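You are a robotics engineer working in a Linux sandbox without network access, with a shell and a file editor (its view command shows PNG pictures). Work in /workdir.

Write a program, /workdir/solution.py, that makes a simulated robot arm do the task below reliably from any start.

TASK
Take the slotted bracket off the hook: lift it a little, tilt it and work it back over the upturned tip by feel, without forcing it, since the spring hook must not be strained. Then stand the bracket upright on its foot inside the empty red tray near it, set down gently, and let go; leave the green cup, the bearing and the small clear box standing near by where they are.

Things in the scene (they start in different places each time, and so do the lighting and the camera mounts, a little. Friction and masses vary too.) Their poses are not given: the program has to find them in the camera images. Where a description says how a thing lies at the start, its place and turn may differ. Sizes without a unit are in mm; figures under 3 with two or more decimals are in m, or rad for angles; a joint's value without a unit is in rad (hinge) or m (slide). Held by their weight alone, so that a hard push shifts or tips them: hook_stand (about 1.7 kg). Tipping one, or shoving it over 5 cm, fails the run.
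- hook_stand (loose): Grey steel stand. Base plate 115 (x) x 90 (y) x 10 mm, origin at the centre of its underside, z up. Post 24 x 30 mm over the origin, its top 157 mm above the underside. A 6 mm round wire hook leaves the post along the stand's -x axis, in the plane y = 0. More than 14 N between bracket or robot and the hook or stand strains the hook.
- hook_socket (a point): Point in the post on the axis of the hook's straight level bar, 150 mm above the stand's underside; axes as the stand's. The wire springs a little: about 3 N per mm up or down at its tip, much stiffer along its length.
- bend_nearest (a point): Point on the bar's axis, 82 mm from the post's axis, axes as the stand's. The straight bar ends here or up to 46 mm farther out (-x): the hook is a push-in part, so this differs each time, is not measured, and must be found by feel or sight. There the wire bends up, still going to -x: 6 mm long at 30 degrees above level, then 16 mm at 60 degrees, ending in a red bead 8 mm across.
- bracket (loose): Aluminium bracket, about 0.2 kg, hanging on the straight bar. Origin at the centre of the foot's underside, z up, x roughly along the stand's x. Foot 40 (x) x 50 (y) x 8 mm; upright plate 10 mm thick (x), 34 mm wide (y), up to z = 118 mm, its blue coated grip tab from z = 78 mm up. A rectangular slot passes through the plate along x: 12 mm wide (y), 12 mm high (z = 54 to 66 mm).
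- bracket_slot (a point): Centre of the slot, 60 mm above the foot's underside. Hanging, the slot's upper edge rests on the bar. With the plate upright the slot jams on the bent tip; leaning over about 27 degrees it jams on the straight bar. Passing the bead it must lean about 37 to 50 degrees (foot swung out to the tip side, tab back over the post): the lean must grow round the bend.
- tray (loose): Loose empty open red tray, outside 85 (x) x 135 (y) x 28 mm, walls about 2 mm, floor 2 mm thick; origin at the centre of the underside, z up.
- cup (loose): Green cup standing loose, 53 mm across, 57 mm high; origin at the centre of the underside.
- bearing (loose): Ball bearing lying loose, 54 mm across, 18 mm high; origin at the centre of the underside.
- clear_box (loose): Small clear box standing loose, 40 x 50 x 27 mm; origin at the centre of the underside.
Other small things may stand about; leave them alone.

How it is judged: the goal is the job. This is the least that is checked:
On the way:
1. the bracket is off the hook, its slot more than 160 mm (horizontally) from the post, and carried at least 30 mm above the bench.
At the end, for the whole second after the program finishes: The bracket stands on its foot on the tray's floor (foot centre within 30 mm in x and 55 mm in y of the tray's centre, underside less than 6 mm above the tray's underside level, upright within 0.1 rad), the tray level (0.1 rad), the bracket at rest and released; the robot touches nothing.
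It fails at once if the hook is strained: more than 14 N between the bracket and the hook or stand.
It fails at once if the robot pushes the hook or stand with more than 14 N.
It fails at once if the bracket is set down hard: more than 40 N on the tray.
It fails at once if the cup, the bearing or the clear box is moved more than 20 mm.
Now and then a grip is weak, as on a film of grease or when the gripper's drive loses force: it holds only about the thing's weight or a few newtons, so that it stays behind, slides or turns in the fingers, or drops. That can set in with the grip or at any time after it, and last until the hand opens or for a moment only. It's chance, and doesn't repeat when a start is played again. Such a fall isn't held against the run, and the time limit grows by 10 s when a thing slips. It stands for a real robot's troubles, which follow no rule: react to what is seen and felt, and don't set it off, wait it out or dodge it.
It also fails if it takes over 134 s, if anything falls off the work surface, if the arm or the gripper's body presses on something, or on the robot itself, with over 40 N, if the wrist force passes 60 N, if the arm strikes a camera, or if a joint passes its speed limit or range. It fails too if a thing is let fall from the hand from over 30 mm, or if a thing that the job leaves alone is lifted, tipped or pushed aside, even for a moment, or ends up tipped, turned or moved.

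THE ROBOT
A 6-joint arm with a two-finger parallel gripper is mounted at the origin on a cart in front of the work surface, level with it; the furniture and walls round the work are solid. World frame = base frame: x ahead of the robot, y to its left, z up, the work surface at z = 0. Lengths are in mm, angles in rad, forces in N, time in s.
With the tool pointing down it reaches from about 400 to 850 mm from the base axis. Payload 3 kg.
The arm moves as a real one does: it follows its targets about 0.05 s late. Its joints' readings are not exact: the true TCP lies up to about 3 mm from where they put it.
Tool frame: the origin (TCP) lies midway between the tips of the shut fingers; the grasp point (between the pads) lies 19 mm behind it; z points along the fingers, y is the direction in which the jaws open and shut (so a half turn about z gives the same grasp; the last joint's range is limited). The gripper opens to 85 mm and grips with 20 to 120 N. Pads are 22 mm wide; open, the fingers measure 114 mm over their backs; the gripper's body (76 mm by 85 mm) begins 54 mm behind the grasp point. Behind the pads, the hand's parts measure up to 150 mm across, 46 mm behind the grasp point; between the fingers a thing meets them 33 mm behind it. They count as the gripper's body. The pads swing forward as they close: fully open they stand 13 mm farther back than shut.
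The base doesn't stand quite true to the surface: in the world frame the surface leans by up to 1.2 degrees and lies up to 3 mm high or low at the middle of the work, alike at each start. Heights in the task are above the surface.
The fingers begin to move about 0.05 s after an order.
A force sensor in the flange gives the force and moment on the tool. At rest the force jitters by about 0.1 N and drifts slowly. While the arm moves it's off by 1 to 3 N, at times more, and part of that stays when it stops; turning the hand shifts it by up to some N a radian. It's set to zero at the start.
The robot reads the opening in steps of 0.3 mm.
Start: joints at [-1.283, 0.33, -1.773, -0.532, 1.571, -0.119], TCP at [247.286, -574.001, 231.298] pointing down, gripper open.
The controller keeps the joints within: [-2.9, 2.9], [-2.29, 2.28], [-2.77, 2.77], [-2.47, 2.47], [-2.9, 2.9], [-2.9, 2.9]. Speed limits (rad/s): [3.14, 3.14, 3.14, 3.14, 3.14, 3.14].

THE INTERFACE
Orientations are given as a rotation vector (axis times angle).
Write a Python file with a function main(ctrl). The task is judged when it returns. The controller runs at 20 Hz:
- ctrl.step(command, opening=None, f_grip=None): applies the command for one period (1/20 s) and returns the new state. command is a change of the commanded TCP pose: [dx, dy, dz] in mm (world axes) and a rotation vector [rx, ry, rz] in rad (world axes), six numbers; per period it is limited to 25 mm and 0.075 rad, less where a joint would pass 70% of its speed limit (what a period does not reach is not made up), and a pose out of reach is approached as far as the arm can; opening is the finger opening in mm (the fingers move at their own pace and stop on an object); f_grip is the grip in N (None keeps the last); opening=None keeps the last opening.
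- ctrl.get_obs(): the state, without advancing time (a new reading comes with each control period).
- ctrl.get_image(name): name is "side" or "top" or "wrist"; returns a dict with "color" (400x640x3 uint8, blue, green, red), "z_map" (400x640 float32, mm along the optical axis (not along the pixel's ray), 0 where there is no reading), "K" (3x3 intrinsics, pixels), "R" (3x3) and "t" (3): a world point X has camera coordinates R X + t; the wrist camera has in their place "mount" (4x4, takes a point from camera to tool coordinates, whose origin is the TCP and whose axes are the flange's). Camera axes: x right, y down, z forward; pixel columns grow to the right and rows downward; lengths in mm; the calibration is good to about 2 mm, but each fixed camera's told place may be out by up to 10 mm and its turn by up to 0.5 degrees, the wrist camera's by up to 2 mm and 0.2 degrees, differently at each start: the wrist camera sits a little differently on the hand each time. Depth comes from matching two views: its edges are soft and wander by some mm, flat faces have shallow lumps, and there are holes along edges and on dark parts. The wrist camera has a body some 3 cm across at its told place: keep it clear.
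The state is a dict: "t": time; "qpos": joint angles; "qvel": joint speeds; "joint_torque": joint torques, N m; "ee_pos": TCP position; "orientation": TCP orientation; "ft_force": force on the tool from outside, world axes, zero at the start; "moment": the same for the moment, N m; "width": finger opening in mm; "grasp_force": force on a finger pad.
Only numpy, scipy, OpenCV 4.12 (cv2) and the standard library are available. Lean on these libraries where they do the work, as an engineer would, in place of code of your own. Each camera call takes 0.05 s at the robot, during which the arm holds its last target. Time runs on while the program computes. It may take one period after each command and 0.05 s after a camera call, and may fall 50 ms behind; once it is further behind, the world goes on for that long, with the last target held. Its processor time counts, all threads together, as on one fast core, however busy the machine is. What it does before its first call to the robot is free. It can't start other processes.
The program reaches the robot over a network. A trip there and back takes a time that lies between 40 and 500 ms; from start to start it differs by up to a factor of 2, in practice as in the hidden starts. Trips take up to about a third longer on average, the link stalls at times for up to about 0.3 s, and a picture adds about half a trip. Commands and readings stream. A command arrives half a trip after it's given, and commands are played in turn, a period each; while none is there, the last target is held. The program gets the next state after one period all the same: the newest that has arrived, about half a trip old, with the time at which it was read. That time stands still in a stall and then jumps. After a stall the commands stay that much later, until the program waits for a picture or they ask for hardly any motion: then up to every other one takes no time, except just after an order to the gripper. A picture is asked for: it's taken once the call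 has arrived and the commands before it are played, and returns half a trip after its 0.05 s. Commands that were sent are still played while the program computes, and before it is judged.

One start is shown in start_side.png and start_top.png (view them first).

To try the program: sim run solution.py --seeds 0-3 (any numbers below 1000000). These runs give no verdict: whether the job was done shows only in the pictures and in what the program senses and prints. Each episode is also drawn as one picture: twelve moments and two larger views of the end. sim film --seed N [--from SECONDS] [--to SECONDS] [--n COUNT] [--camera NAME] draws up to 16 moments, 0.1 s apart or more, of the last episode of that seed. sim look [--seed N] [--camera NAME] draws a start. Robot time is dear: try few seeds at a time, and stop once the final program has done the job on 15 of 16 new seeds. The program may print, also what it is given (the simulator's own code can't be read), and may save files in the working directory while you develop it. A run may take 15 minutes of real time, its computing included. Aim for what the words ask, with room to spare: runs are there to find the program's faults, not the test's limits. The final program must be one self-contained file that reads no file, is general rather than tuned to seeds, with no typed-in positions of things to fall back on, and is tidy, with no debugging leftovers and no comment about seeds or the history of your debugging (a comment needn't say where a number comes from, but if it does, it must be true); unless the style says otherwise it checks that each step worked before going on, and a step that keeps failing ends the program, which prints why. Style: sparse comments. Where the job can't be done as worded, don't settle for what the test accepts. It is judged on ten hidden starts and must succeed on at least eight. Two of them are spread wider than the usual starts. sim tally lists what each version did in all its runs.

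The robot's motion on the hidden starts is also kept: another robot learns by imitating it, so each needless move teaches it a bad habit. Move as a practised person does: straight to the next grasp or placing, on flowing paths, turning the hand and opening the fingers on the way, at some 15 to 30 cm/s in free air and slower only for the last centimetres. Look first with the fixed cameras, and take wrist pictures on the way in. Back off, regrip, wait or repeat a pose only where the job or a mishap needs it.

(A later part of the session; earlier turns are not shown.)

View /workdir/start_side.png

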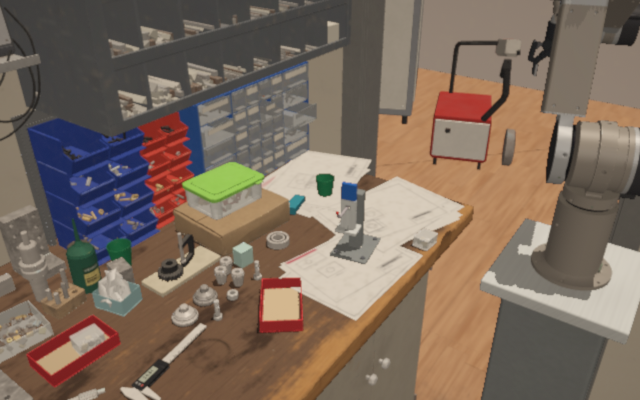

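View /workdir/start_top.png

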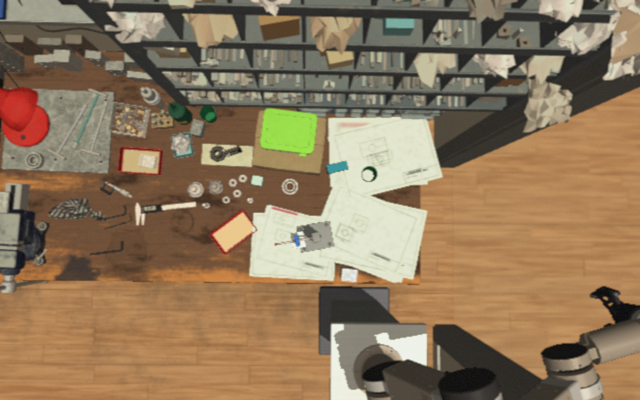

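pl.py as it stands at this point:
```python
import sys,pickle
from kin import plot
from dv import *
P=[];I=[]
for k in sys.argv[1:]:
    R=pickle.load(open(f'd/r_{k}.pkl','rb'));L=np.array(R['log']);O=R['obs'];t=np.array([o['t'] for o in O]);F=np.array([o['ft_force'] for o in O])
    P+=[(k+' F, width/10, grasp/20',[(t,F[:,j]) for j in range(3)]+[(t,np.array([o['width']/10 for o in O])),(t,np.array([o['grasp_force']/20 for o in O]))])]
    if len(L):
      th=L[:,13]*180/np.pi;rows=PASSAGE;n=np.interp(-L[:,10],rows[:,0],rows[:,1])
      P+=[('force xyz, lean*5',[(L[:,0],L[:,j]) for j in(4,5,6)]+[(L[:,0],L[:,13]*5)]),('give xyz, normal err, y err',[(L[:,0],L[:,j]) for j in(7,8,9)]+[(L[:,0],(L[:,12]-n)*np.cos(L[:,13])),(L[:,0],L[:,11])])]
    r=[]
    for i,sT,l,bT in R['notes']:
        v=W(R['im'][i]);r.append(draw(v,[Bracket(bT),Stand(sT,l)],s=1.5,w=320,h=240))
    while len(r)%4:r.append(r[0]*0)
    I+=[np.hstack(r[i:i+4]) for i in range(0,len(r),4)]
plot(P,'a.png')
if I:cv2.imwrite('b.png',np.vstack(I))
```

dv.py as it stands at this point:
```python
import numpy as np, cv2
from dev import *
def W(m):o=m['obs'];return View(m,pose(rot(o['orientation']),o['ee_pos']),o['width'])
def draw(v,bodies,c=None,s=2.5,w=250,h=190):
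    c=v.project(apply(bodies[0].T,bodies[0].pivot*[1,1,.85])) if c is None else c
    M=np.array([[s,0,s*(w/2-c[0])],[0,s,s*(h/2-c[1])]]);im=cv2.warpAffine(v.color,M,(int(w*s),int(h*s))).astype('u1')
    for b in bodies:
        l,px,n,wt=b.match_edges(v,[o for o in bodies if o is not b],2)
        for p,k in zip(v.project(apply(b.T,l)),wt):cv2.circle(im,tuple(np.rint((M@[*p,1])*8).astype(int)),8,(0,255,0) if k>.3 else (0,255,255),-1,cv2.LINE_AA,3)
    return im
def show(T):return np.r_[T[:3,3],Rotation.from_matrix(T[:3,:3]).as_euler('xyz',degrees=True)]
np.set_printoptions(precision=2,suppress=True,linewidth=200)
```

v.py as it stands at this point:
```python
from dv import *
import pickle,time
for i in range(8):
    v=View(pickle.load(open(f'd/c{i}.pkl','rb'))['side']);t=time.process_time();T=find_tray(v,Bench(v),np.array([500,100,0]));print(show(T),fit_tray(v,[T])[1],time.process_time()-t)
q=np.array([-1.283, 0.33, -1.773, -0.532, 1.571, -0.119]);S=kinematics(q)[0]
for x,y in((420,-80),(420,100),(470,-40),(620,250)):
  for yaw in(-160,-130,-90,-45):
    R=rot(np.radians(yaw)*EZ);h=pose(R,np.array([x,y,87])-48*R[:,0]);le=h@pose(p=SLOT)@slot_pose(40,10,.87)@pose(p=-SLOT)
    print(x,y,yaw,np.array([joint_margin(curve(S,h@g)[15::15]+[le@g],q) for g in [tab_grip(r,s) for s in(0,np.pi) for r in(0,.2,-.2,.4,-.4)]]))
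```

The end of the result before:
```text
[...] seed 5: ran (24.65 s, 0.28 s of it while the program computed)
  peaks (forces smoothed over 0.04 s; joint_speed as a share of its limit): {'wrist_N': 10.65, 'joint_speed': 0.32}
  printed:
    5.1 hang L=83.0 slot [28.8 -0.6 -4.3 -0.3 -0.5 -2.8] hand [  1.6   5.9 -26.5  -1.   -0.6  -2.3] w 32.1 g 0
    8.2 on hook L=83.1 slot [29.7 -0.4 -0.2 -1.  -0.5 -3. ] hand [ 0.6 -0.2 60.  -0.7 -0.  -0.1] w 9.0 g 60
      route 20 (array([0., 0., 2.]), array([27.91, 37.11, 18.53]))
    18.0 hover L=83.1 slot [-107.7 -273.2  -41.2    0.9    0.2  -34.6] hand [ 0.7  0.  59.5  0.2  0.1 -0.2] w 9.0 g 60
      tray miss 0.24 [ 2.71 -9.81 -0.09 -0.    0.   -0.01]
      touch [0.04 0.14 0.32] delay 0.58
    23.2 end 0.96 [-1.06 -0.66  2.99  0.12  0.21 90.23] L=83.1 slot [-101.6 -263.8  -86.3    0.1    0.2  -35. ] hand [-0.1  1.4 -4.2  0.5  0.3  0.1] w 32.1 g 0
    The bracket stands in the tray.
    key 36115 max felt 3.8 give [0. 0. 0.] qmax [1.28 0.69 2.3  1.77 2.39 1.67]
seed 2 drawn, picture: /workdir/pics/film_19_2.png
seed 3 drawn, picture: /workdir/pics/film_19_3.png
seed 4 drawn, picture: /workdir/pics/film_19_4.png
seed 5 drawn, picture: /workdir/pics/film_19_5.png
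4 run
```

```bash
cd /workdir; sim run dev.py --seeds 6-15 | cut -c1-190 | grep -v -e printed -e drawn
```

View /workdir/pics/film_19_4.png

```text
seed 6: ran (23.82 s, 0.31 s of it while the program computed)
  peaks (forces smoothed over 0.04 s; joint_speed as a share of its limit): {'wrist_N': 12.77, 'joint_speed': 0.37}
    4.8 hang L=127.0 slot [75.7 -0.4 -2.9 -0.6 -0.3  1.5] hand [ -1.1   0.9 -31.8  -1.    0.2   0.7] w 32.1 g 0
    7.5 on hook L=127.6 slot [76.8 -1.2 -0.4 -0.9 -0.3  1.3] hand [ 1.  -1.  59.  -0.4  0.1 -0.2] w 9.0 g 60
      route 21 (array([0., 0., 2.]), array([ 3.17, 46.16, 18.96]))
    18.3 hover L=127.6 slot [-172.7  -73.8  -41.2   -0.2   -0.   -28.9] hand [ 1.  -1.1 59.  -0.5 -0.1 -0.4] w 9.0 g 60
      tray miss 0.10 [ 0.92 -8.75 -0.08  0.   -0.    0.  ]
      touch [-0.08  0.    0.91] delay 0.43
    22.3 end 0.84 [-1.43 -1.14  3.42 -0.86 -0.06 89.7 ] L=127.6 slot [-164.1  -68.9  -86.7   -0.8   -0.   -28.8] hand [-1.4  1.9 -4.3 -1.3 -0.2 -0.7] w 32.4 g 0
    The bracket stands in the tray.
    key 2636 max felt 2.4 give [0. 0. 0.] qmax [1.28 0.44 2.44 1.2  2.45 1.1 ]
seed 7: ran (22.93 s, 0.33 s of it while the program computed)
  peaks (forces smoothed over 0.04 s; joint_speed as a share of its limit): {'wrist_N': 12.68, 'joint_speed': 0.26}
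    5.2 hang L=93.1 slot [33.2 -0.4 -3.5  0.2 -0.3 -2.3] hand [  1.7  -1.4 -35.6  -0.5  -0.1  -4.9] w 32.1 g 0
    8.0 on hook L=93.5 slot [33.5  0.5 -0.8 -0.  -0.7 -2.3] hand [ 0.3  0.5 59.6 -0.2 -0.3  0. ] w 9.0 g 60
      route 19 (array([0., 0., 2.]), array([ 5.45, 45.99, 18.84]))
    17.4 hover L=93.5 slot [ -89.2 -191.4  -41.6    0.3   -0.    27.9] hand [ 0.4  0.7 59.7  0.1 -0.3  0. ] w 9.0 g 60
      tray miss 0.04 [ -0.38 -15.48  -0.08  -0.     0.    -0.01]
      touch [ 0.36 -0.76  0.81] delay 0.43
    21.4 end 0.95 [  1.82  -1.89   3.77   0.4    0.14 -90.48] L=93.5 slot [ -72.6 -188.8  -87.     0.3    0.1   26.7] hand [ 0.6  3.3 -3.3  0.6 -0.1 -0.3] w 32.1 g 0
    The bracket stands in the tray.
    key 8129 max felt 3.3 give [ 0.01 -0.    0.01] qmax [1.28 0.45 2.41 1.19 2.45 0.31]
seed 8: ran (25.09 s, 0.28 s of it while the program computed)
  peaks (forces smoothed over 0.04 s; joint_speed as a share of its limit): {'wrist_N': 22.73, 'joint_speed': 0.33}
    5.7 hang L=121.7 slot [67.  -0.5 -3.3 -0.3 -0.3 -2.5] hand [ -3.3  -1.8 -23.4  -0.8  -0.1  -0.1] w 32.1 g 0
    8.4 on hook L=121.8 slot [66.7 -1.4 -0.3 -0.8 -0.4 -2.5] hand [-0.2 -0.6 59.6 -0.5 -0.1 -0.1] w 9.0 g 60
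      route 30 (array([0., 0., 2.]), array([14.16, 44.13, 18.76]))
    19.0 hover L=121.8 slot [  92.5 -196.9  -41.1    0.8    0.2    7.9] hand [-0.2 -0.2 59.5  0.4 -0.1 -0.2] w 9.0 g 60
      tray miss 0.17 [ 2.74 10.37  0.05 -0.    0.   -0.02]
      touch [ 0.12 -0.16  0.79] delay 0.46
    23.6 end 0.95 [-1.77 -0.76  3.93  0.04  0.18 90.01] L=121.8 slot [  82.1 -196.2  -86.1    0.     0.2    6.9] hand [-1.7  2.5 -3.1  0.5  0.1 -0. ] w 32.1 g 0
    The bracket stands in the tray.
    key 29064 max felt 3.5 give [-0. -0. -0.] qmax [1.28 0.8  2.44 1.85 2.34 0.72]
seed 9: ran (23.08 s, 0.28 s of it while the program computed)
  peaks (forces smoothed over 0.04 s; joint_speed as a share of its limit): {'wrist_N': 10.14, 'joint_speed': 0.39}
    5.0 hang L=103.9 slot [54.2 -0.7 -3.5 -0.6 -0.2  1.8] hand [  6.9 -10.4 -24.9  -0.8   0.2   5.2] w 32.1 g 0
    7.7 on hook L=104.3 slot [56.  -1.  -0.8 -0.9 -0.3  1.4] hand [ 1.3 -1.  59.  -0.4 -0.1 -0.2] w 9.0 g 60
      route 23 (array([0., 0., 2.]), array([-1.77, 46.27, 18.86]))
    17.8 hover L=104.3 slot [-145.7  -29.2  -40.9   -0.3    0.2  -41.6] hand [ 1.2 -1.  59.3 -0.6 -0.1 -0.4] w 9.0 g 60
      tray miss 0.63 [ -2.   -17.33  -0.12  -0.     0.    -0.01]
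      touch [-0.09 -0.09  1.21] delay 0.44
    21.7 end 0.91 [-1.2  -0.68  3.12 -0.56 -0.07 89.8 ] L=104.3 slot [-128.5  -29.4  -86.5   -0.6    0.   -42.1] hand [-0.5  0.8 -5.2 -1.1 -0.2 -0.6] w 32.4 g 0
    The bracket stands in the tray.
    key 41702 max felt 1.9 give [0. 0. 0.] qmax [1.28 0.52 2.27 1.14 2.45 1.18]
seed 10: ran (24.58 s, 0.32 s of it while the program computed)
  peaks (forces smoothed over 0.04 s; joint_speed as a share of its limit): {'wrist_N': 13.31, 'joint_speed': 0.33}
    5.2 hang L=92.8 slot [45.1 -0.6 -4.1 -0.3 -0.6 -1.9] hand [  2.6   2.8 -28.7  -0.9  -0.3   2.7] w 32.1 g 0
    8.1 on hook L=92.7 slot [43.7 -0.6 -0.1 -1.2 -0.7 -2. ] hand [-1.  -0.4 59.8 -0.9 -0.2 -0.1] w 9.0 g 60
      route 21 (array([0., 0., 2.]), array([23.42, 39.99, 18.78]))
    18.4 hover L=92.7 slot [-131.6 -357.9  -40.3    0.8    0.1  -17.7] hand [-0.9 -0.1 59.5  0.  -0.2 -0.1] w 9.0 g 60
      tray miss 0.17 [  8.61 -20.49  -0.23  -0.     0.    -0.  ]
      touch [0.06 0.02 0.58] delay 0.49
    23.0 end 0.93 [  1.72  -0.44   2.93   0.21   0.17 179.79] L=92.7 slot [-118.4 -340.1  -85.9    0.1    0.2  -18.2] hand [-3.2  0.1 -4.4  0.2  0.  -0.2] w 32.1 g 0
    The bracket stands in the tray.
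    key 23339 max felt 2.5 give [0. 0. 0.] qmax [1.28 0.75 2.29 1.88 2.37 1.59]
seed 11: ran (21.71 s, 0.31 s of it while the program computed)
  peaks (forces smoothed over 0.04 s; joint_speed as a share of its limit): {'wrist_N': 11.77, 'joint_speed': 0.44}
    4.3 hang L=88.8 slot [41.7 -0.4 -3.7  0.1 -0.5  3.3] hand [ -8.2  25.5 -31.3  21.9  -3.6   6.4] w 32.1 g 0
    7.0 on hook L=88.8 slot [42.5 -1.7 -0.7 -2.  -0.8  3.1] hand [ 1.  15.8 63.  20.7 -0.1 -0.1] w 9.0 g 60
      route 19 (array([0., 0., 2.]), array([40.13, 23.52, 18.34]))
    16.6 hover L=88.8 slot [ -85.5 -193.2  -41.6    0.1    0.    22.9] hand [ 0.8 16.  63.6 20.7 -0.1 -0.1] w 9.0 g 60
      tray miss 0.05 [-18.02  -3.67   0.17  -0.     0.    -0.  ]
      touch [0.17 0.09 1.84] delay 0.39
    20.3 end 0.87 [-4.87  0.87  2.33  0.5  -0.07 90.11] L=88.8 slot [ -69.2 -195.7  -88.5    0.6   -0.1   22.9] hand [ 2.2 21.5 -0.8 21.3 -0.2  0.1] w 32.1 g 0
    The bracket stands in the tray.
    key 23653 max felt 3.3 give [0.01 0.04 0.06] qmax [1.28 0.6  2.52 1.79 2.48 0.86]
seed 12: ran (23.62 s, 0.28 s of it while the program computed)
  peaks (forces smoothed over 0.04 s; joint_speed as a share of its limit): {'wrist_N': 10.07, 'joint_speed': 0.37}
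    4.8 hang L=122.1 slot [71.7 -0.3 -2.8 -0.3 -0.3 -0.6] hand [  5.9   7.3 -24.1  -0.9  -0.2  -0.9] w 32.1 g 0
    7.5 on hook L=122.1 slot [71.8 -0.7 -0.3 -0.7 -0.3 -0.9] hand [ 0.2 -0.4 59.7 -0.6  0.1 -0.2] w 9.0 g 60
      route 22 (array([0., 0., 2.]), array([28.97, 36.22, 18.67]))
    18.1 hover L=122.1 slot [ -38.7 -136.2  -42.9    1.     0.1   43.1] hand [ 0.3 -0.3 59.1  0.3  0.2 -0.4] w 9.0 g 60
      tray miss 0.04 [-5.78 -6.39 -0.02 -0.    0.   -0.03]
      touch [-0.06  0.12  0.63] delay 0.43
    22.2 end 0.94 [  0.02   0.2    2.85   0.02   0.18 -89.67] L=122.1 slot [ -29.8 -136.9  -88.     0.1    0.1   42.1] hand [ 1.1  0.8 -5.1  0.4  0.3 -0.2] w 32.4 g 0
    The bracket stands in the tray.
    key 13088 max felt 2.2 give [0. 0. 0.] qmax [1.28 0.87 2.3  2.18 2.25 0.89]
seed 13: ran (22.49 s, 0.28 s of it while the program computed)
  peaks (forces smoothed over 0.04 s; joint_speed as a share of its limit): {'wrist_N': 10.47, 'joint_speed': 0.33}
    4.8 hang L=84.6 slot [38.  -0.4 -3.9 -0.2 -0.4  3.1] hand [ 11.2  -1.8 -36.7  -0.7  -0.4   2.3] w 32.1 g 0
    7.6 on hook L=84.8 slot [40.  -0.3 -0.9 -0.4 -0.4  3.1] hand [ 1.3 -1.  58.5 -0.3  0.   0. ] w 9.0 g 60
      route 20 (array([0., 0., 2.]), array([21.31, 41.23, 18.59]))
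    17.4 hover L=84.8 slot [-102.8 -181.9  -42.1   -0.8   -0.    44.4] hand [ 1.3 -1.6 57.3 -1.2 -0.1  0. ] w 8.7 g 64
      tray miss 0.16 [ 8.4  -7.49 -0.09 -0.    0.   -0.02]
      touch [-0.12  0.15  1.54] delay 0.45
    21.1 end 0.93 [  0.07  -0.23   3.22   0.33   0.11 -90.31] L=84.8 slot [-100.3 -171.3  -86.4    0.3    0.1   42.9] hand [ 2.3 -0.9 -7.3 -0.7 -0.1 -0.3] w 32.1 g 0
    The bracket stands in the tray.
    key 50113 max felt 4.3 give [0. 0. 0.] qmax [1.28 0.6  2.58 1.9  2.4  0.57]
seed 14: ran (23.91 s, 0.32 s of it while the program computed)
  peaks (forces smoothed over 0.04 s; joint_speed as a share of its limit): {'wrist_N': 7.13, 'joint_speed': 0.4}
    5.2 hang L=111.0 slot [58.7 -0.3 -3.6  0.6 -0.1 -0.4] hand [  9.6   6.4 -32.1  11.7   0.2   2.1] w 32.1 g 0
    7.8 on hook L=110.9 slot [58.7 -0.5 -0.9 -0.1 -0.1 -0.6] hand [ 0.9  7.6 59.6 10.8  0.1 -0.4] w 9.0 g 60
      route 22 (array([0., 0., 2.]), array([-20.43,  41.45,  19.08]))
    18.1 hover L=110.9 slot [-129.9  119.3  -41.    -0.3   -0.2  -44.9] hand [ 0.8  7.7 60.  10.7  0.  -0.4] w 9.0 g 60
      tray miss 0.24 [-5.96 -6.19  0.01  0.   -0.    0.02]
      touch [-0.04 -0.28  0.44] delay 0.38
    22.4 end 0.89 [ -0.59  -1.23   2.41   0.37   0.35 180.  ] L=110.9 slot [-126.8  111.1  -87.7    0.3    0.2  -43.8] hand [ 0.7  8.7 -4.4 11.1  0.6 -0.3] w 32.1 g 0
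    The bracket stands in the tray.
    key 46978 max felt 2.3 give [0.   0.01 0.  ] qmax [1.28 0.52 2.2  0.76 2.3  0.92]
seed 15: ran (23.69 s, 0.33 s of it while the program computed)
  peaks (forces smoothed over 0.04 s; joint_speed as a share of its limit): {'wrist_N': 12.38, 'joint_speed': 0.5}
    4.8 hang L=107.1 slot [49.3 -0.3 -3.9  0.6 -0.2  0. ] hand [  0.4  14.3 -25.   11.1   0.2  -1.6] w 32.1 g 0
    7.7 on hook L=107.5 slot [47.9 -0.4 -0.8 -0.1 -0.6 -0.2] hand [-1.1  8.7 60.  10.7 -0.3 -0.1] w 9.0 g 60
      route 22 (array([0., 0., 2.]), array([33.84, 31.77, 18.58]))
    17.6 hover L=107.5 slot [  -1.5 -173.8  -40.7   -0.2   -0.1   20.8] hand [-1.2  8.7 60.2 10.5 -0.4 -0.3] w 9.0 g 60
      tray miss 0.36 [ 9.84 -9.71 -0.21  0.   -0.    0.02]
      touch [-0.03 -0.05 -0.39] delay 0.42
    22.2 end 0.94 [  0.28  -1.81   1.93   0.1   -0.02 179.79] L=107.5 slot [  -1.5 -158.   -87.4    0.1    0.    21.8] hand [-2.3 10.9 -3.2 10.6 -0.2 -0.5] w 32.4 g 0
    The bracket stands in the tray.
    key 40614 max felt 1.5 give [0. 0. 0.] qmax [1.28 0.86 2.45 2.28 2.31 1.  ]
10 run
```

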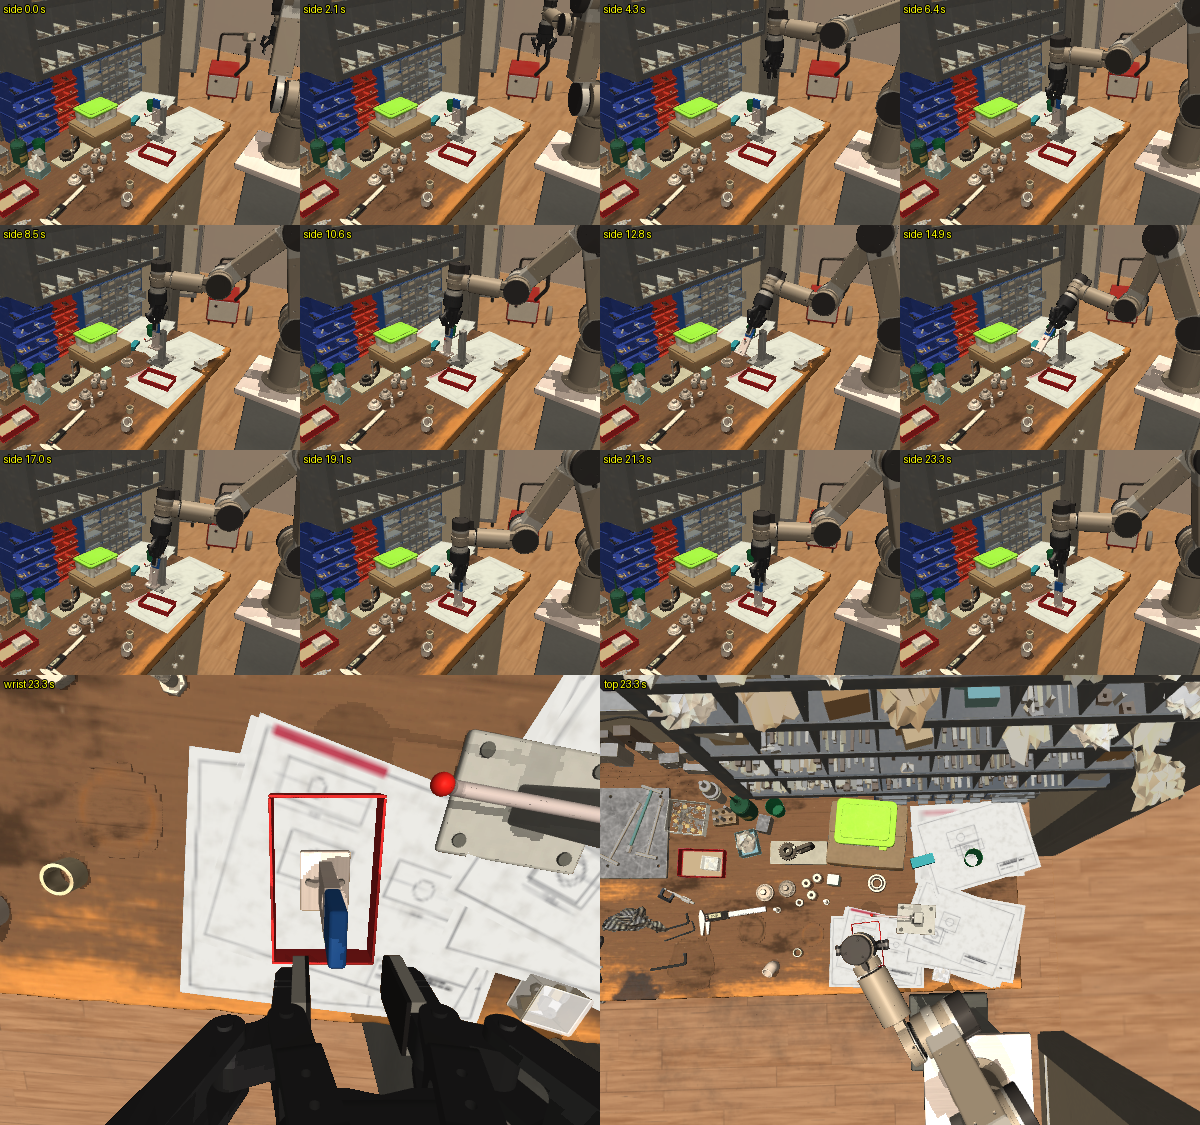

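```bash
cd /workdir; python3 pl.py 29064 50113; cat > v.py <<'E'
from dv import *
import pickle,glob
for f in glob.glob('d/r_*'):
    q=np.array([o['qpos'] for o in pickle.load(open(f,'rb'))['obs']]);a=q[:,1];b=a-q[:,2]
    print(f,int((361.9*np.sin(a)+314.8*np.sin(b)).min()),int((275.5+361.9*np.cos(a)+314.8*np.cos(b)).min()),end=' | ')
E
python3 v.py
cat > p4.py <<'E'
ST={}
def INJECT(s,k):
    import random
    if 'n' not in ST:
        random.seed(int(abs(REC['im'][0]['t'][0])*1000));ST['n']=random.choice([3,10,18,25,32,42]);ST['c']=0
    if LOG and LOG[-1][1]>20:
        ST['c']+=1
        if ST['c']==ST['n']:print('INJECT',ST['n']);return dict(opening=16)
        if ST['c']==ST['n']+6:return dict(opening=0)
    return k
E
cat p1.py p2.py p3.py p4.py > devdrop.py; sim run devdrop.py --seeds 1-6 | cut -c1-190 | grep -v -e printed -e 'on hook' -e ' hang '
```

View /workdir/a.png

```text
d/r_50113.pkl 193 259 | d/r_38343.pkl 248 289 | d/r_13088.pkl 270 194 | d/r_40614.pkl 223 201 | d/r_46978.pkl 231 346 | d/r_36115.pkl 276 246 | d/r_29064.pkl 220 218 | d/r_45037.pkl 285 253 | d/r_40447.pkl 225 277 | d/r_23653.pkl 210 260 | d/r_30163.pkl 244 251 | d/r_41702.pkl 265 319 | d/r_37027.pkl 175 326 | d/r_23339.pkl 280 229 | d/r_8129.pkl 240 321 | d/r_2636.pkl 221 320 | seed 1: ran (26.73 s, 1.67 s of it while the program computed)
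  peaks (forces smoothed over 0.04 s; joint_speed as a share of its limit): {'wrist_N': 3.56, 'joint_speed': 0.36}
    The bracket did not come up firmly; gripping again.
      route 21 (array([0., 0., 2.]), array([-10.87,  44.96,  19.  ]))
    INJECT 32
    Mishap: the bracket is not in the fingers.
    23.9 fallen [408.87 265.07  47.72 172.71  71.63  82.83] L=95.6 slot [  38.3 -116.8 -125.9  171.5   72.1  158. ] hand [-24.8  47.8 -35.9 172.6  71.5 148.9] w 32.1 g 0
      tray miss 0.11 [ 5.98 -1.19 -0.05 -0.    0.   -0.01]
      pick 61 -inf None
    Stopped: the fallen bracket lies where it cannot be gripped.
    key 37027 max felt 2.9 give [0. 0. 0.] qmax [1.28 0.35 2.51 1.   2.44 0.67]
seed 2: ran (33.86 s, 1.52 s of it while the program computed)
  peaks (forces smoothed over 0.04 s; joint_speed as a share of its limit): {'wrist_N': 6.26, 'joint_speed': 0.39}
      route 20 (array([0., 0., 2.]), array([13.57, 44.34, 18.71]))
    INJECT 18
    Mishap: the bracket is not in the fingers.
    23.7 fallen [553.85 368.46  24.98   3.28  78.86  62.84] L=108.9 slot [-180.3  -34.8 -117.7    0.3   78.9  166.7] hand [  6.8 -12.  -60.4   3.   78.8 116.5] w 32.1 g 0
      tray miss inf [ -4.73 -22.13  -0.1    0.     0.     0.  ]
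      pick 176 -0.20038129868305532 (array([ -0.87,   0.  , 100.5 , 180.  , -60.  ,   0.  ]), np.float64(52.0))
    26.7 pick L=108.9 slot [-182.2  -37.1 -119.4   -2.4   79.1  164.2] hand [ -2.7 -32.7   8.5  -1.1  60.2  89. ] w 52.1 g 0
      route 17 (array([0., 0., 2.]), array([ 0.,  0., 50.]))
    32.3 hover L=108.9 slot [ -96.2 -155.1  -43.    -0.3   -2.8 -130. ] hand [  0.1 -35.   63.3   0.1  57.1  90.3] w 31.8 g 60
      tray miss inf [ -9.08 -15.41  -0.04  -0.     0.    -0.1 ]
    Stopped: the tray is not under the bracket.
    key 45037 max felt 1.7 give [0. 0. 0.] qmax [1.28 1.04 2.27 1.68 2.45 1.92]
seed 3: ran (20.32 s, 0.91 s of it while the program computed)
  peaks (forces smoothed over 0.04 s; joint_speed as a share of its limit): {'wrist_N': 3.65, 'joint_speed': 0.3}
      route 19 (array([0., 0., 2.]), array([26.44, 38.1 , 18.68]))
    INJECT 25
    Mishap: the bracket is not in the fingers.
    18.2 fallen [618.67 250.11  27.18 -34.34  89.63  49.8 ] L=85.9 slot [-218.7  -80.7 -126.5  -99.1   89.3  109.5] hand [ 47.    8.9 -59.7 -36.1  89.6 107.8] w 32.1 g 0
      tray miss inf [ 6.03 -9.57 -0.12  0.   -0.    0.2 ]
      pick 158 -inf None
    Stopped: the fallen bracket lies where it cannot be gripped.
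    key 30163 max felt 1.6 give [0. 0. 0.] qmax [1.28 0.64 2.41 1.81 2.4  0.66]
seed 4: ran (21.89 s, 0.77 s of it while the program computed)
  peaks (forces smoothed over 0.04 s; joint_speed as a share of its limit): {'wrist_N': 3.99, 'joint_speed': 0.25}
      route 25 (array([0., 0., 2.]), array([ 6.42, 78.46, 32.05]))
    INJECT 25
    Mishap: the bracket is not in the fingers.
    19.9 fallen [ 366.37  318.23   41.82 -175.78   70.3     4.54] L=110.5 slot [ -25.3 -199.5 -133.2 -177.    69.9   97.9] hand [  33.9   42.1  -28.8 -175.6   70.2   44.4] w 32.1 g 0
      tray miss 0.07 [ 4.63 -4.53 -0.06  0.   -0.    0.  ]
      pick 14 -inf None
    Stopped: the fallen bracket lies where it cannot be gripped.
    key 38343 max felt 2.1 give [0.   0.   0.05] qmax [1.28 0.51 2.56 1.45 2.44 0.42]
seed 5: ran (23.59 s, 0.78 s of it while the program computed)
  peaks (forces smoothed over 0.04 s; joint_speed as a share of its limit): {'wrist_N': 3.16, 'joint_speed': 0.36}
      route 20 (array([0., 0., 2.]), array([27.88, 37.14, 18.53]))
    INJECT 32
    Mishap: the bracket is not in the fingers.
    21.5 fallen [543.33 205.07  28.66  94.71   1.66  25.82] L=83.2 slot [ -56.7 -102.  -128.6   94.2    1.4  152.5] hand [-32.9  19.2 -41.3  94.7   1.6 104.2] w 32.1 g 0
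      tray miss 0.10 [  8.88 -12.38  -0.18   0.    -0.     0.01]
      pick 98 -inf None
    Stopped: the fallen bracket lies where it cannot be gripped.
    key 36115 max felt 4.1 give [0. 0. 0.] qmax [1.28 0.68 2.3  1.76 2.39 1.67]
seed 6: ran (23.07 s, 2.43 s of it while the program computed)
  peaks (forces smoothed over 0.04 s; joint_speed as a share of its limit): {'wrist_N': 2.44, 'joint_speed': 0.37}
      route 21 (array([0., 0., 2.]), array([ 3.15, 46.18, 18.9 ]))
    INJECT 3
    Mishap: the bracket is not in the fingers.
    19.4 fallen [470.87 222.63  30.15  94.48  -1.36 -52.63] L=127.3 slot [ -21.6  -55.5 -129.5   94.6   -2.    41.1] hand [ -0.5  60.  -45.7  94.5  -1.4  13.7] w 32.1 g 0
      tray miss 0.04 [ 3.26 -8.87 -0.1   0.   -0.    0.  ]
      pick 91 -inf None
    Stopped: the fallen bracket lies where it cannot be gripped.
    key 2636 max felt 2.4 give [0. 0. 0.] qmax [1.28 0.33 2.52 1.15 2.45 0.6 ]
seed 1 drawn, picture: /workdir/pics/film_35_1.png
seed 2 drawn, picture: /workdir/pics/film_35_2.png
seed 3 drawn, picture: /workdir/pics/film_35_3.png
seed 4 drawn, picture: /workdir/pics/film_35_4.png
seed 5 drawn, picture: /workdir/pics/film_35_5.png
seed 6 drawn, picture: /workdir/pics/film_35_6.png
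6 run
```

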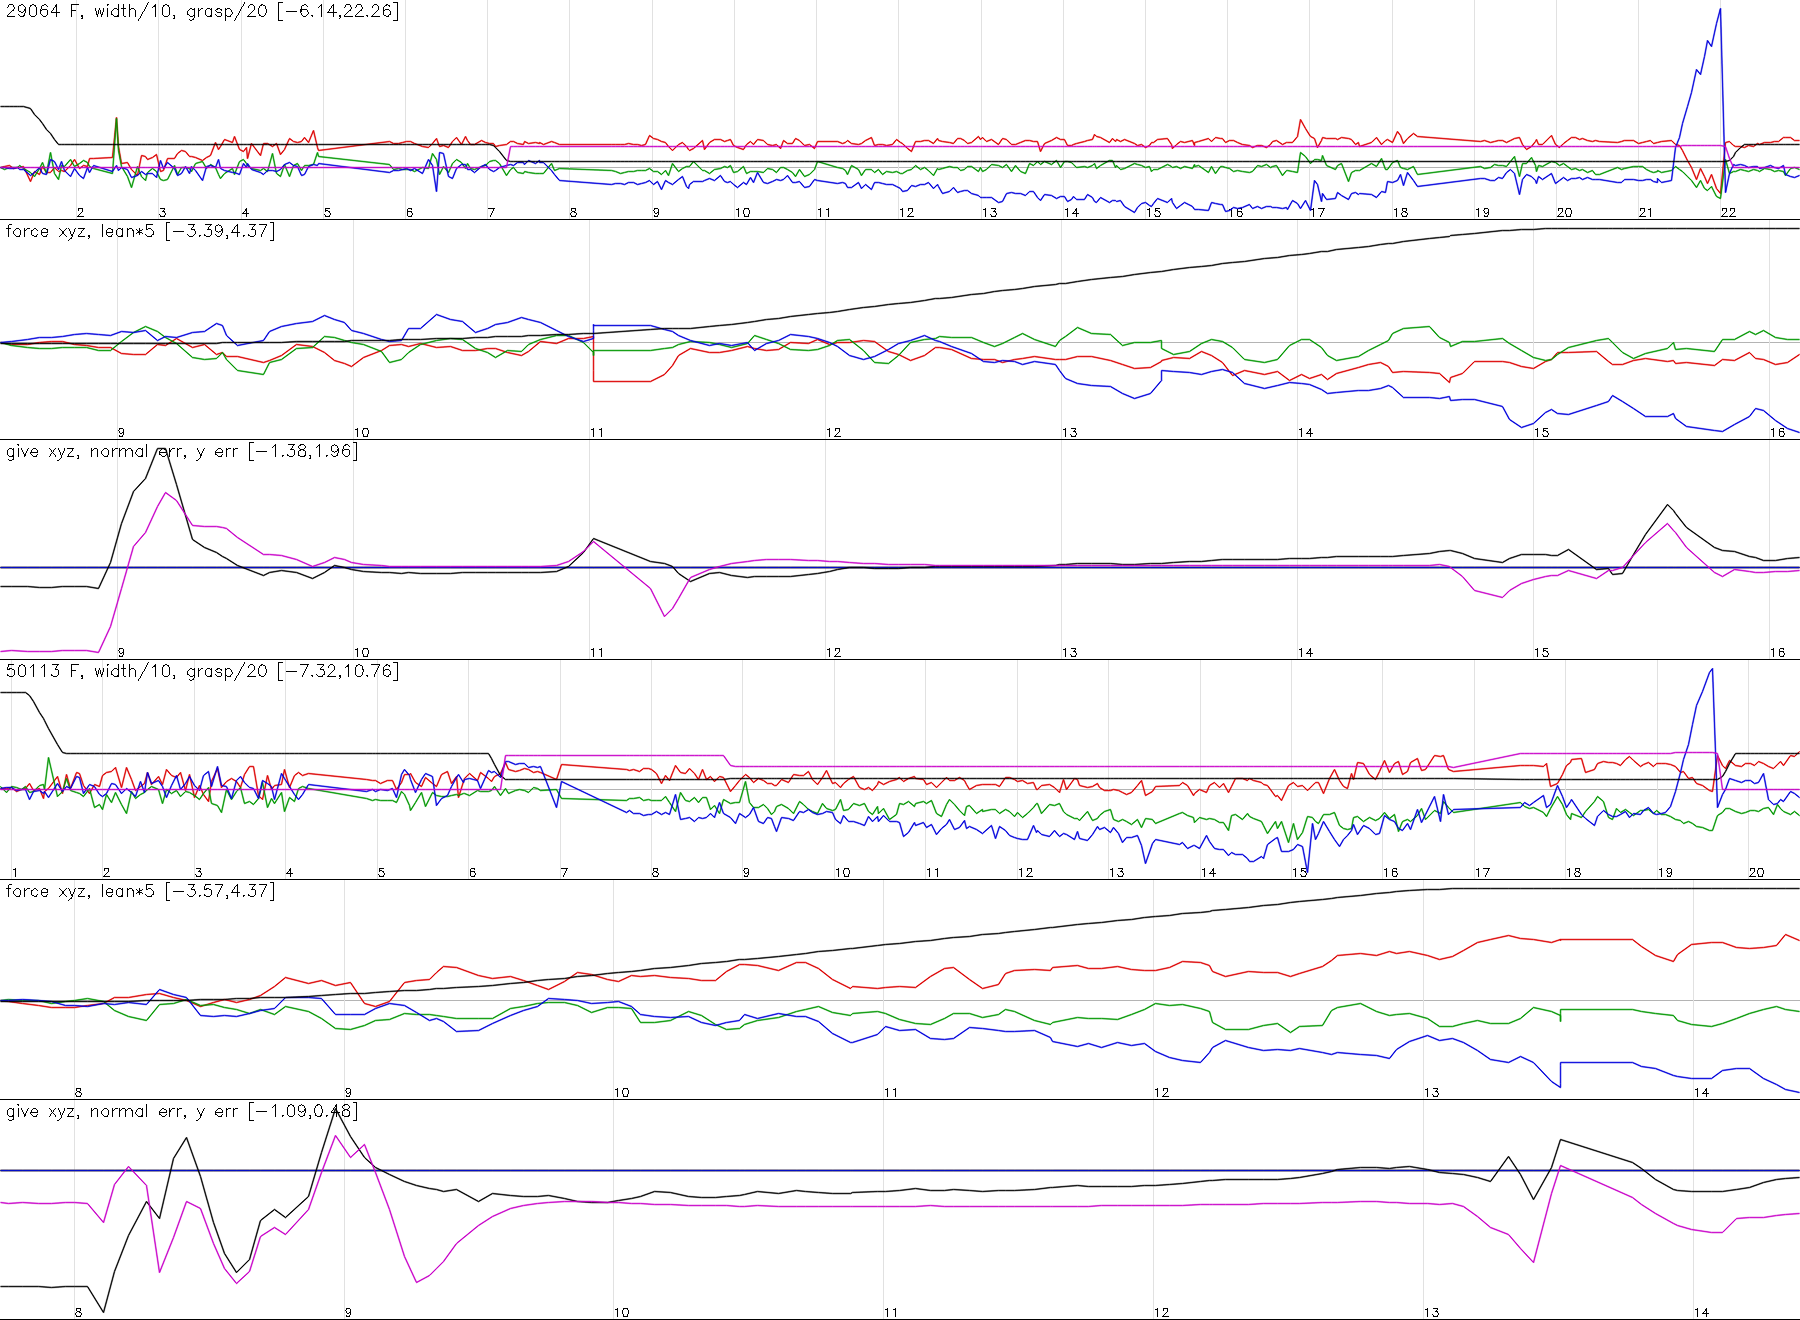

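```bash
cd /workdir; mkdir -p f; for k in 37027 45037 30163 38343 36115 2636; do cp d/r_$k.pkl f/$k.pkl; done; cat > v.py <<'E'
from dv import *
import pickle
I=[]
for k in (37027,45037,30163,38343,36115,2636):
    R=pickle.load(open(f'f/{k}.pkl','rb'));i,sT,l,bT=[n for n in R['notes'] if n[3][2,2]<.7][0];v=W(R['im'][i]);s,b=Stand(sT,l),Bracket(bT)
    im=draw(v,[b],c=(320,200),s=1,w=640,h=400)
    for p in v.project(find_obstacles(v,s,b)):cv2.circle(im,tuple(p.astype(int)),1,(255,0,255),-1)
    I.append(im)
    if k==37027:print([(round(o['t'],1),round(o['grasp_force'])) for o in R['obs'][95:150:2]],[apply(inv(Stand(n[1],n[2]).hook())@n[3],SLOT) for n in R['notes']])
R=pickle.load(open('f/45037.pkl','rb'));I+=[draw(W(R['im'][n[0]]),[Bracket(n[3])],c=(320,200),s=1,w=640,h=400) for n in R['notes'][-2:]]+[I[0]*0]
cv2.imwrite('b.png',np.vstack([np.hstack(I[i:i+3]) for i in(0,3,6)]))
E
python3 v.py
```

View /workdir/b.png

```text
[(6.6, 0), (6.7, 0), (6.8, 0), (6.9, 0), (7.0, 0), (7.1, 0), (7.2, 0), (7.3, 0), (7.3, 0), (7.4, 0), (7.5, 60), (7.7, 60), (7.8, 60), (7.9, 14), (7.9, 14), (8.1, 13), (8.8, 64), (8.9, 64), (9.0, 64), (9.2, 64), (9.2, 64), (9.3, 0), (9.4, 0), (9.5, 0), (9.6, 0), (9.8, 0), (9.8, 0), (9.9, 0)] [array([41.49, -0.37, -3.66]), array([40.64, -0.48, -2.67]), array([40.52, -0.46, -0.7 ]), array([  38.34, -116.79, -125.87])]
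```

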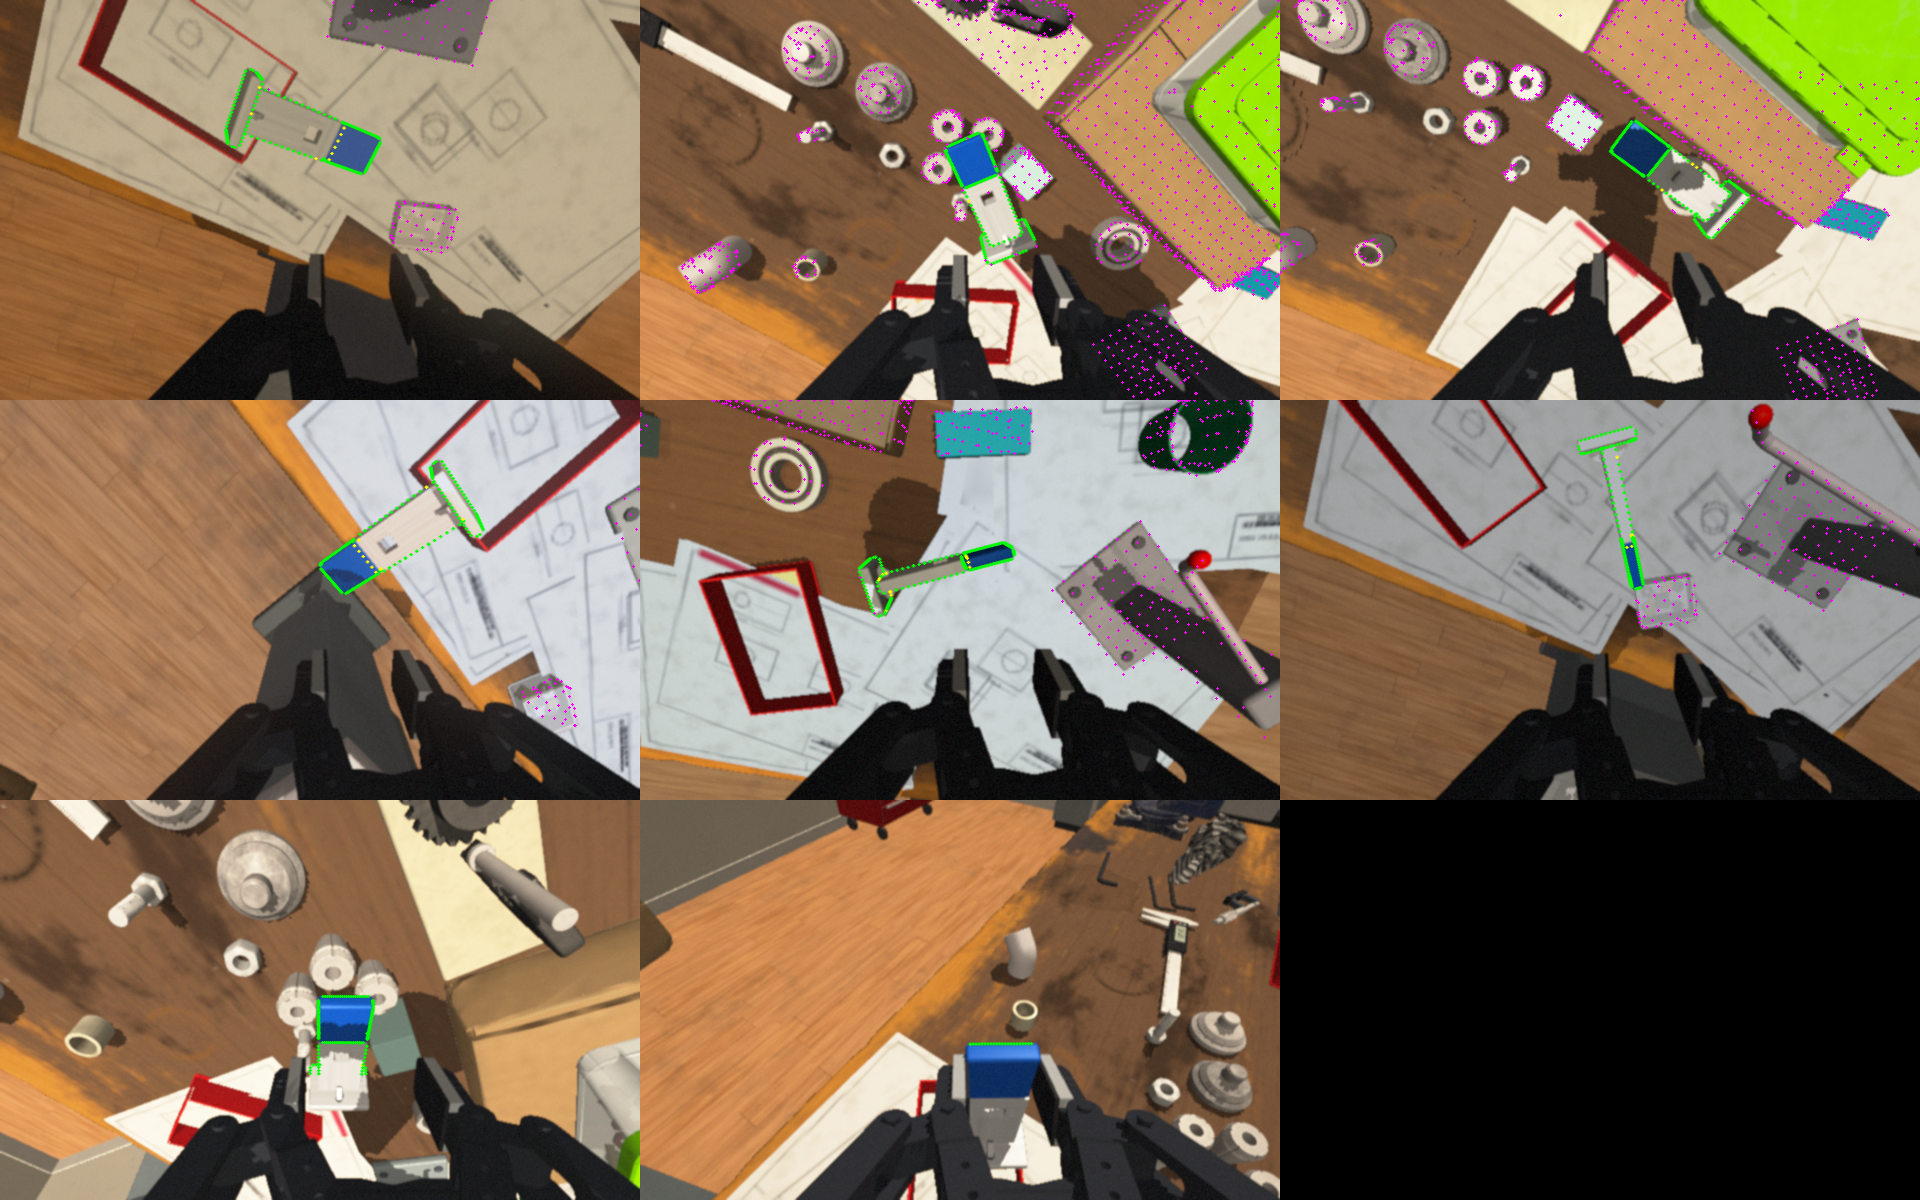

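```bash
cd /workdir; cat > v.py <<'E'
from dv import *
import pickle
for k in (37027,30163,38343,36115,2636):
    R=pickle.load(open(f'f/{k}.pkl','rb'));i,sT,l,bT=[n for n in R['notes'] if n[3][2,2]<.7][0];v=W(R['im'][i]);s,b=Stand(sT,l),Bracket(bT)
    ob=find_obstacles(v,s,b);q=R['im'][i]['obs']['qpos'];print(k)
    j=Job.__new__(Job);j.stand=s;sv=View(R['im'][1]);j.tray=j.on_bench(find_tray(sv,Bench(sv),sT[:3,3]));j.see_tray(v,b)
    for jaw in(EX,-EX,EY,-EY):
      if abs((bT[:3,:3]@jaw)[2])>.6:continue
      for sl in(-90,-75,-60,-45,45,60,75,90):
        a=rot(np.radians(sl)*jaw)@-EZ;G=[pose(np.c_[np.cross(jaw,a),jaw,a],z*EZ+3*a) for z in(100,85,72,42)];T=[bT@g for g in G]
        if T[0][2,2]>-.45:continue
        bx=hand_boxes(abs(jaw)@np.ptp(TAB,axis=0)+9);w=curve(v.tool,T[1])[15::15]
        print(jaw,sl,np.array([gap(t,bx,ob) for t in T]).round(),'%.2f'%joint_margin(w,q),np.array([joint_margin(w+curve(T[1],j.tray@pose(rot(n*np.pi/2*EZ))@G[1])[15::15],q) for n in range(4)]),np.array([gap(j.tray@pose(rot(n*np.pi/2*EZ))@G[1],bx,ob) for n in range(4)]).round())
E
python3 v.py
```

```text
37027
  tray miss 0.11 [ 5.98 -1.22 -0.04 -0.    0.   -0.01]
[0. 1. 0.] -90 [29. 32. 32. 17.] 0.09 [ -inf  -inf -0.56 -0.81] [22. 56. 55. 14.]
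[0. 1. 0.] -75 [14. 17. 24. 22.] 0.04 [ 0.04  0.04 -0.48 -1.08] [-8. 50. 48.  8.]
[0. 1. 0.] -60 [ 2.  2.  9. 25.] -0.00 [-0.   -0.   -0.35 -1.29] [-28.  46.  46.  32.]
[0. 1. 0.] -45 [-14. -13.  -9.  11.] -0.02 [-0.02 -0.02 -0.12 -1.32] [-36.  40.  57.  28.]
[-0. -1. -0.] 45 [-14. -13.  -9.   7.] 0.18 [-0.61  0.17 -0.12  0.18] [-36.  40.  57.  28.]
[-0. -1. -0.] 60 [2. 2. 9. 9.] 0.11 [-0.49  0.11 -0.35 -0.12] [-28.  46.  46.  32.]
[-0. -1. -0.] 75 [14. 17. 24. 22.] 0.11 [-0.36 -0.03 -0.48 -0.59] [-8. 50. 48. 36.]
[-0. -1. -0.] 90 [29. 32. 32. 17.] 0.13 [ -inf  -inf -0.56 -0.81] [ 5. 56. 55. 14.]
30163
  tray miss inf [ 6.03 -9.57 -0.12  0.    0.    0.  ]
[0. 1. 0.] -90 [-3. -3. -4. -3.] 0.84 [-0.47  -inf  -inf -0.44] [ 32. -24.  22. 103.]
[0. 1. 0.] -75 [-3. -3. -4. -3.] 0.76 [-0.25 -0.1   -inf -0.64] [ 46. -16.  36. 110.]
[0. 1. 0.] -60 [-6. -7. -6. -6.] 0.64 [-0.01  0.64  0.56 -0.87] [ 62.  10.  49. 110.]
[0. 1. 0.] -45 [-13. -14. -14. -15.] 0.50 [ 0.28  0.5   0.5  -0.96] [ 64.  36.  55. 110.]
[-0. -1. -0.] 45 [-13. -14. -14. -15.] 0.66 [ 0.28  0.13 -0.8   0.09] [ 80.  77.  80. 110.]
[-0. -1. -0.] 60 [-6. -7. -6. -6.] 0.90 [-0.01  0.01 -0.64 -0.18] [ 63.  42.  68. 110.]
[-0. -1. -0.] 75 [-3. -3. -4. -3.] 1.10 [-0.25 -0.12  -inf -0.35] [ 63. -16.  39. 110.]
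[-0. -1. -0.] 90 [-3. -3. -4. -3.] 1.14 [-0.47  -inf  -inf -0.44] [ 32. -24.  22. 103.]
38343
  tray miss 0.10 [ 3.02 -4.69 -0.05  0.   -0.    0.01]
[0. 1. 0.] -90 [120. 120. 120.  99.] -0.01 [-0.18  -inf -0.01 -0.91] [-18.  22.  53.  63.]
[0. 1. 0.] -75 [120. 120. 113.  88.] -0.34 [-0.34 -0.34 -0.34 -0.81] [-2.  2. 62. 54.]
[0. 1. 0.] -60 [120. 120. 115. 102.] -0.53 [-0.53 -0.53 -0.53 -0.6 ] [-2. -9. 53. 59.]
[-0. -1. -0.] 60 [120. 120. 115. 102.] -0.50 [-0.5  -0.5  -0.81 -0.6 ] [-2. -9. 53. 59.]
[-0. -1. -0.] 75 [120. 120. 113.  88.] -0.34 [-0.34 -0.34 -0.55 -0.81] [-2.  2. 62. 54.]
[-0. -1. -0.] 90 [120. 120. 120.  99.] -0.01 [-0.35  -inf -0.26 -0.91] [-2. 22. 53. 63.]
36115
  tray miss 0.05 [  7.66 -11.52  -0.12  -0.     0.    -0.  ]
[1. 0. 0.] -90 [15. 30. 38. 38.] 0.69 [-0.74 -3.4   -inf  0.13] [61. 22. -5. 73.]
[1. 0. 0.] -75 [-28. -13.  -0.  28.] 0.67 [-0.68 -2.73  -inf  0.23] [67. 23.  7. 84.]
[1. 0. 0.] -60 [-32. -40. -40. -21.] 0.64 [-0.54 -2.34  0.46  0.41] [67. 29. 24. 91.]
[1. 0. 0.] -45 [-19. -12. -19. -35.] 0.53 [-0.28 -2.11  0.53  0.53] [67. 61. 42. 91.]
[-1. -0. -0.] 45 [-15. -15. -19. -35.] 0.66 [-0.28  0.56 -0.28  0.6 ] [67. 61. 64. 91.]
[-1. -0. -0.] 60 [-32. -40. -40. -21.] 0.80 [-0.54  0.34 -0.26  0.41] [67. 29. 56. 91.]
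[-1. -0. -0.] 75 [-28. -13.  -2.   2.] 0.75 [-0.68  0.16  -inf  0.23] [67. 23. 22. 84.]
[-1. -0. -0.] 90 [-10. -10. -10.  10.] 0.71 [-0.74 -0.26  -inf -0.22] [61. 22. -5. 73.]
2636
  tray miss 0.04 [ 3.24 -8.95 -0.1   0.   -0.    0.  ]
[1. 0. 0.] -90 [ 8. 20. 11.  3.] 0.13 [-0.75  0.13  -inf -0.19] [ 15.  52. 107. 123.]
[1. 0. 0.] -75 [ 6. 20. 26. 14.] -0.11 [-0.67 -0.11  -inf -0.11] [  7.  40. 107. 105.]
[1. 0. 0.] -60 [ 2. 15. 19. 22.] -0.59 [-0.59 -0.59 -0.59 -0.59] [ 38.  44.  99. 114.]
[1. 0. 0.] -45 [-1.  6.  6.  7.] -0.86 [-0.86 -0.86 -0.86 -0.86] [ 67.  41.  88. 109.]
[-1. -0. -0.] 45 [-1.  6.  6.  7.] -0.85 [-2.87 -0.91 -0.85 -0.85] [ 74.  41.  88. 109.]
[-1. -0. -0.] 60 [ 2. 15. 19. 22.] -0.60 [-2.96 -0.72 -0.6  -0.6 ] [ 74.  44.  99. 114.]
[-1. -0. -0.] 75 [ 6. 20. 26. 14.] -0.11 [-3.14 -0.48  -inf -0.11] [ 62.  40. 107. 105.]
[-1. -0. -0.] 90 [ 8. 20. 11.  3.] 0.12 [-3.4  -0.24  -inf -0.19] [ 15.  52. 107. 123.]
```

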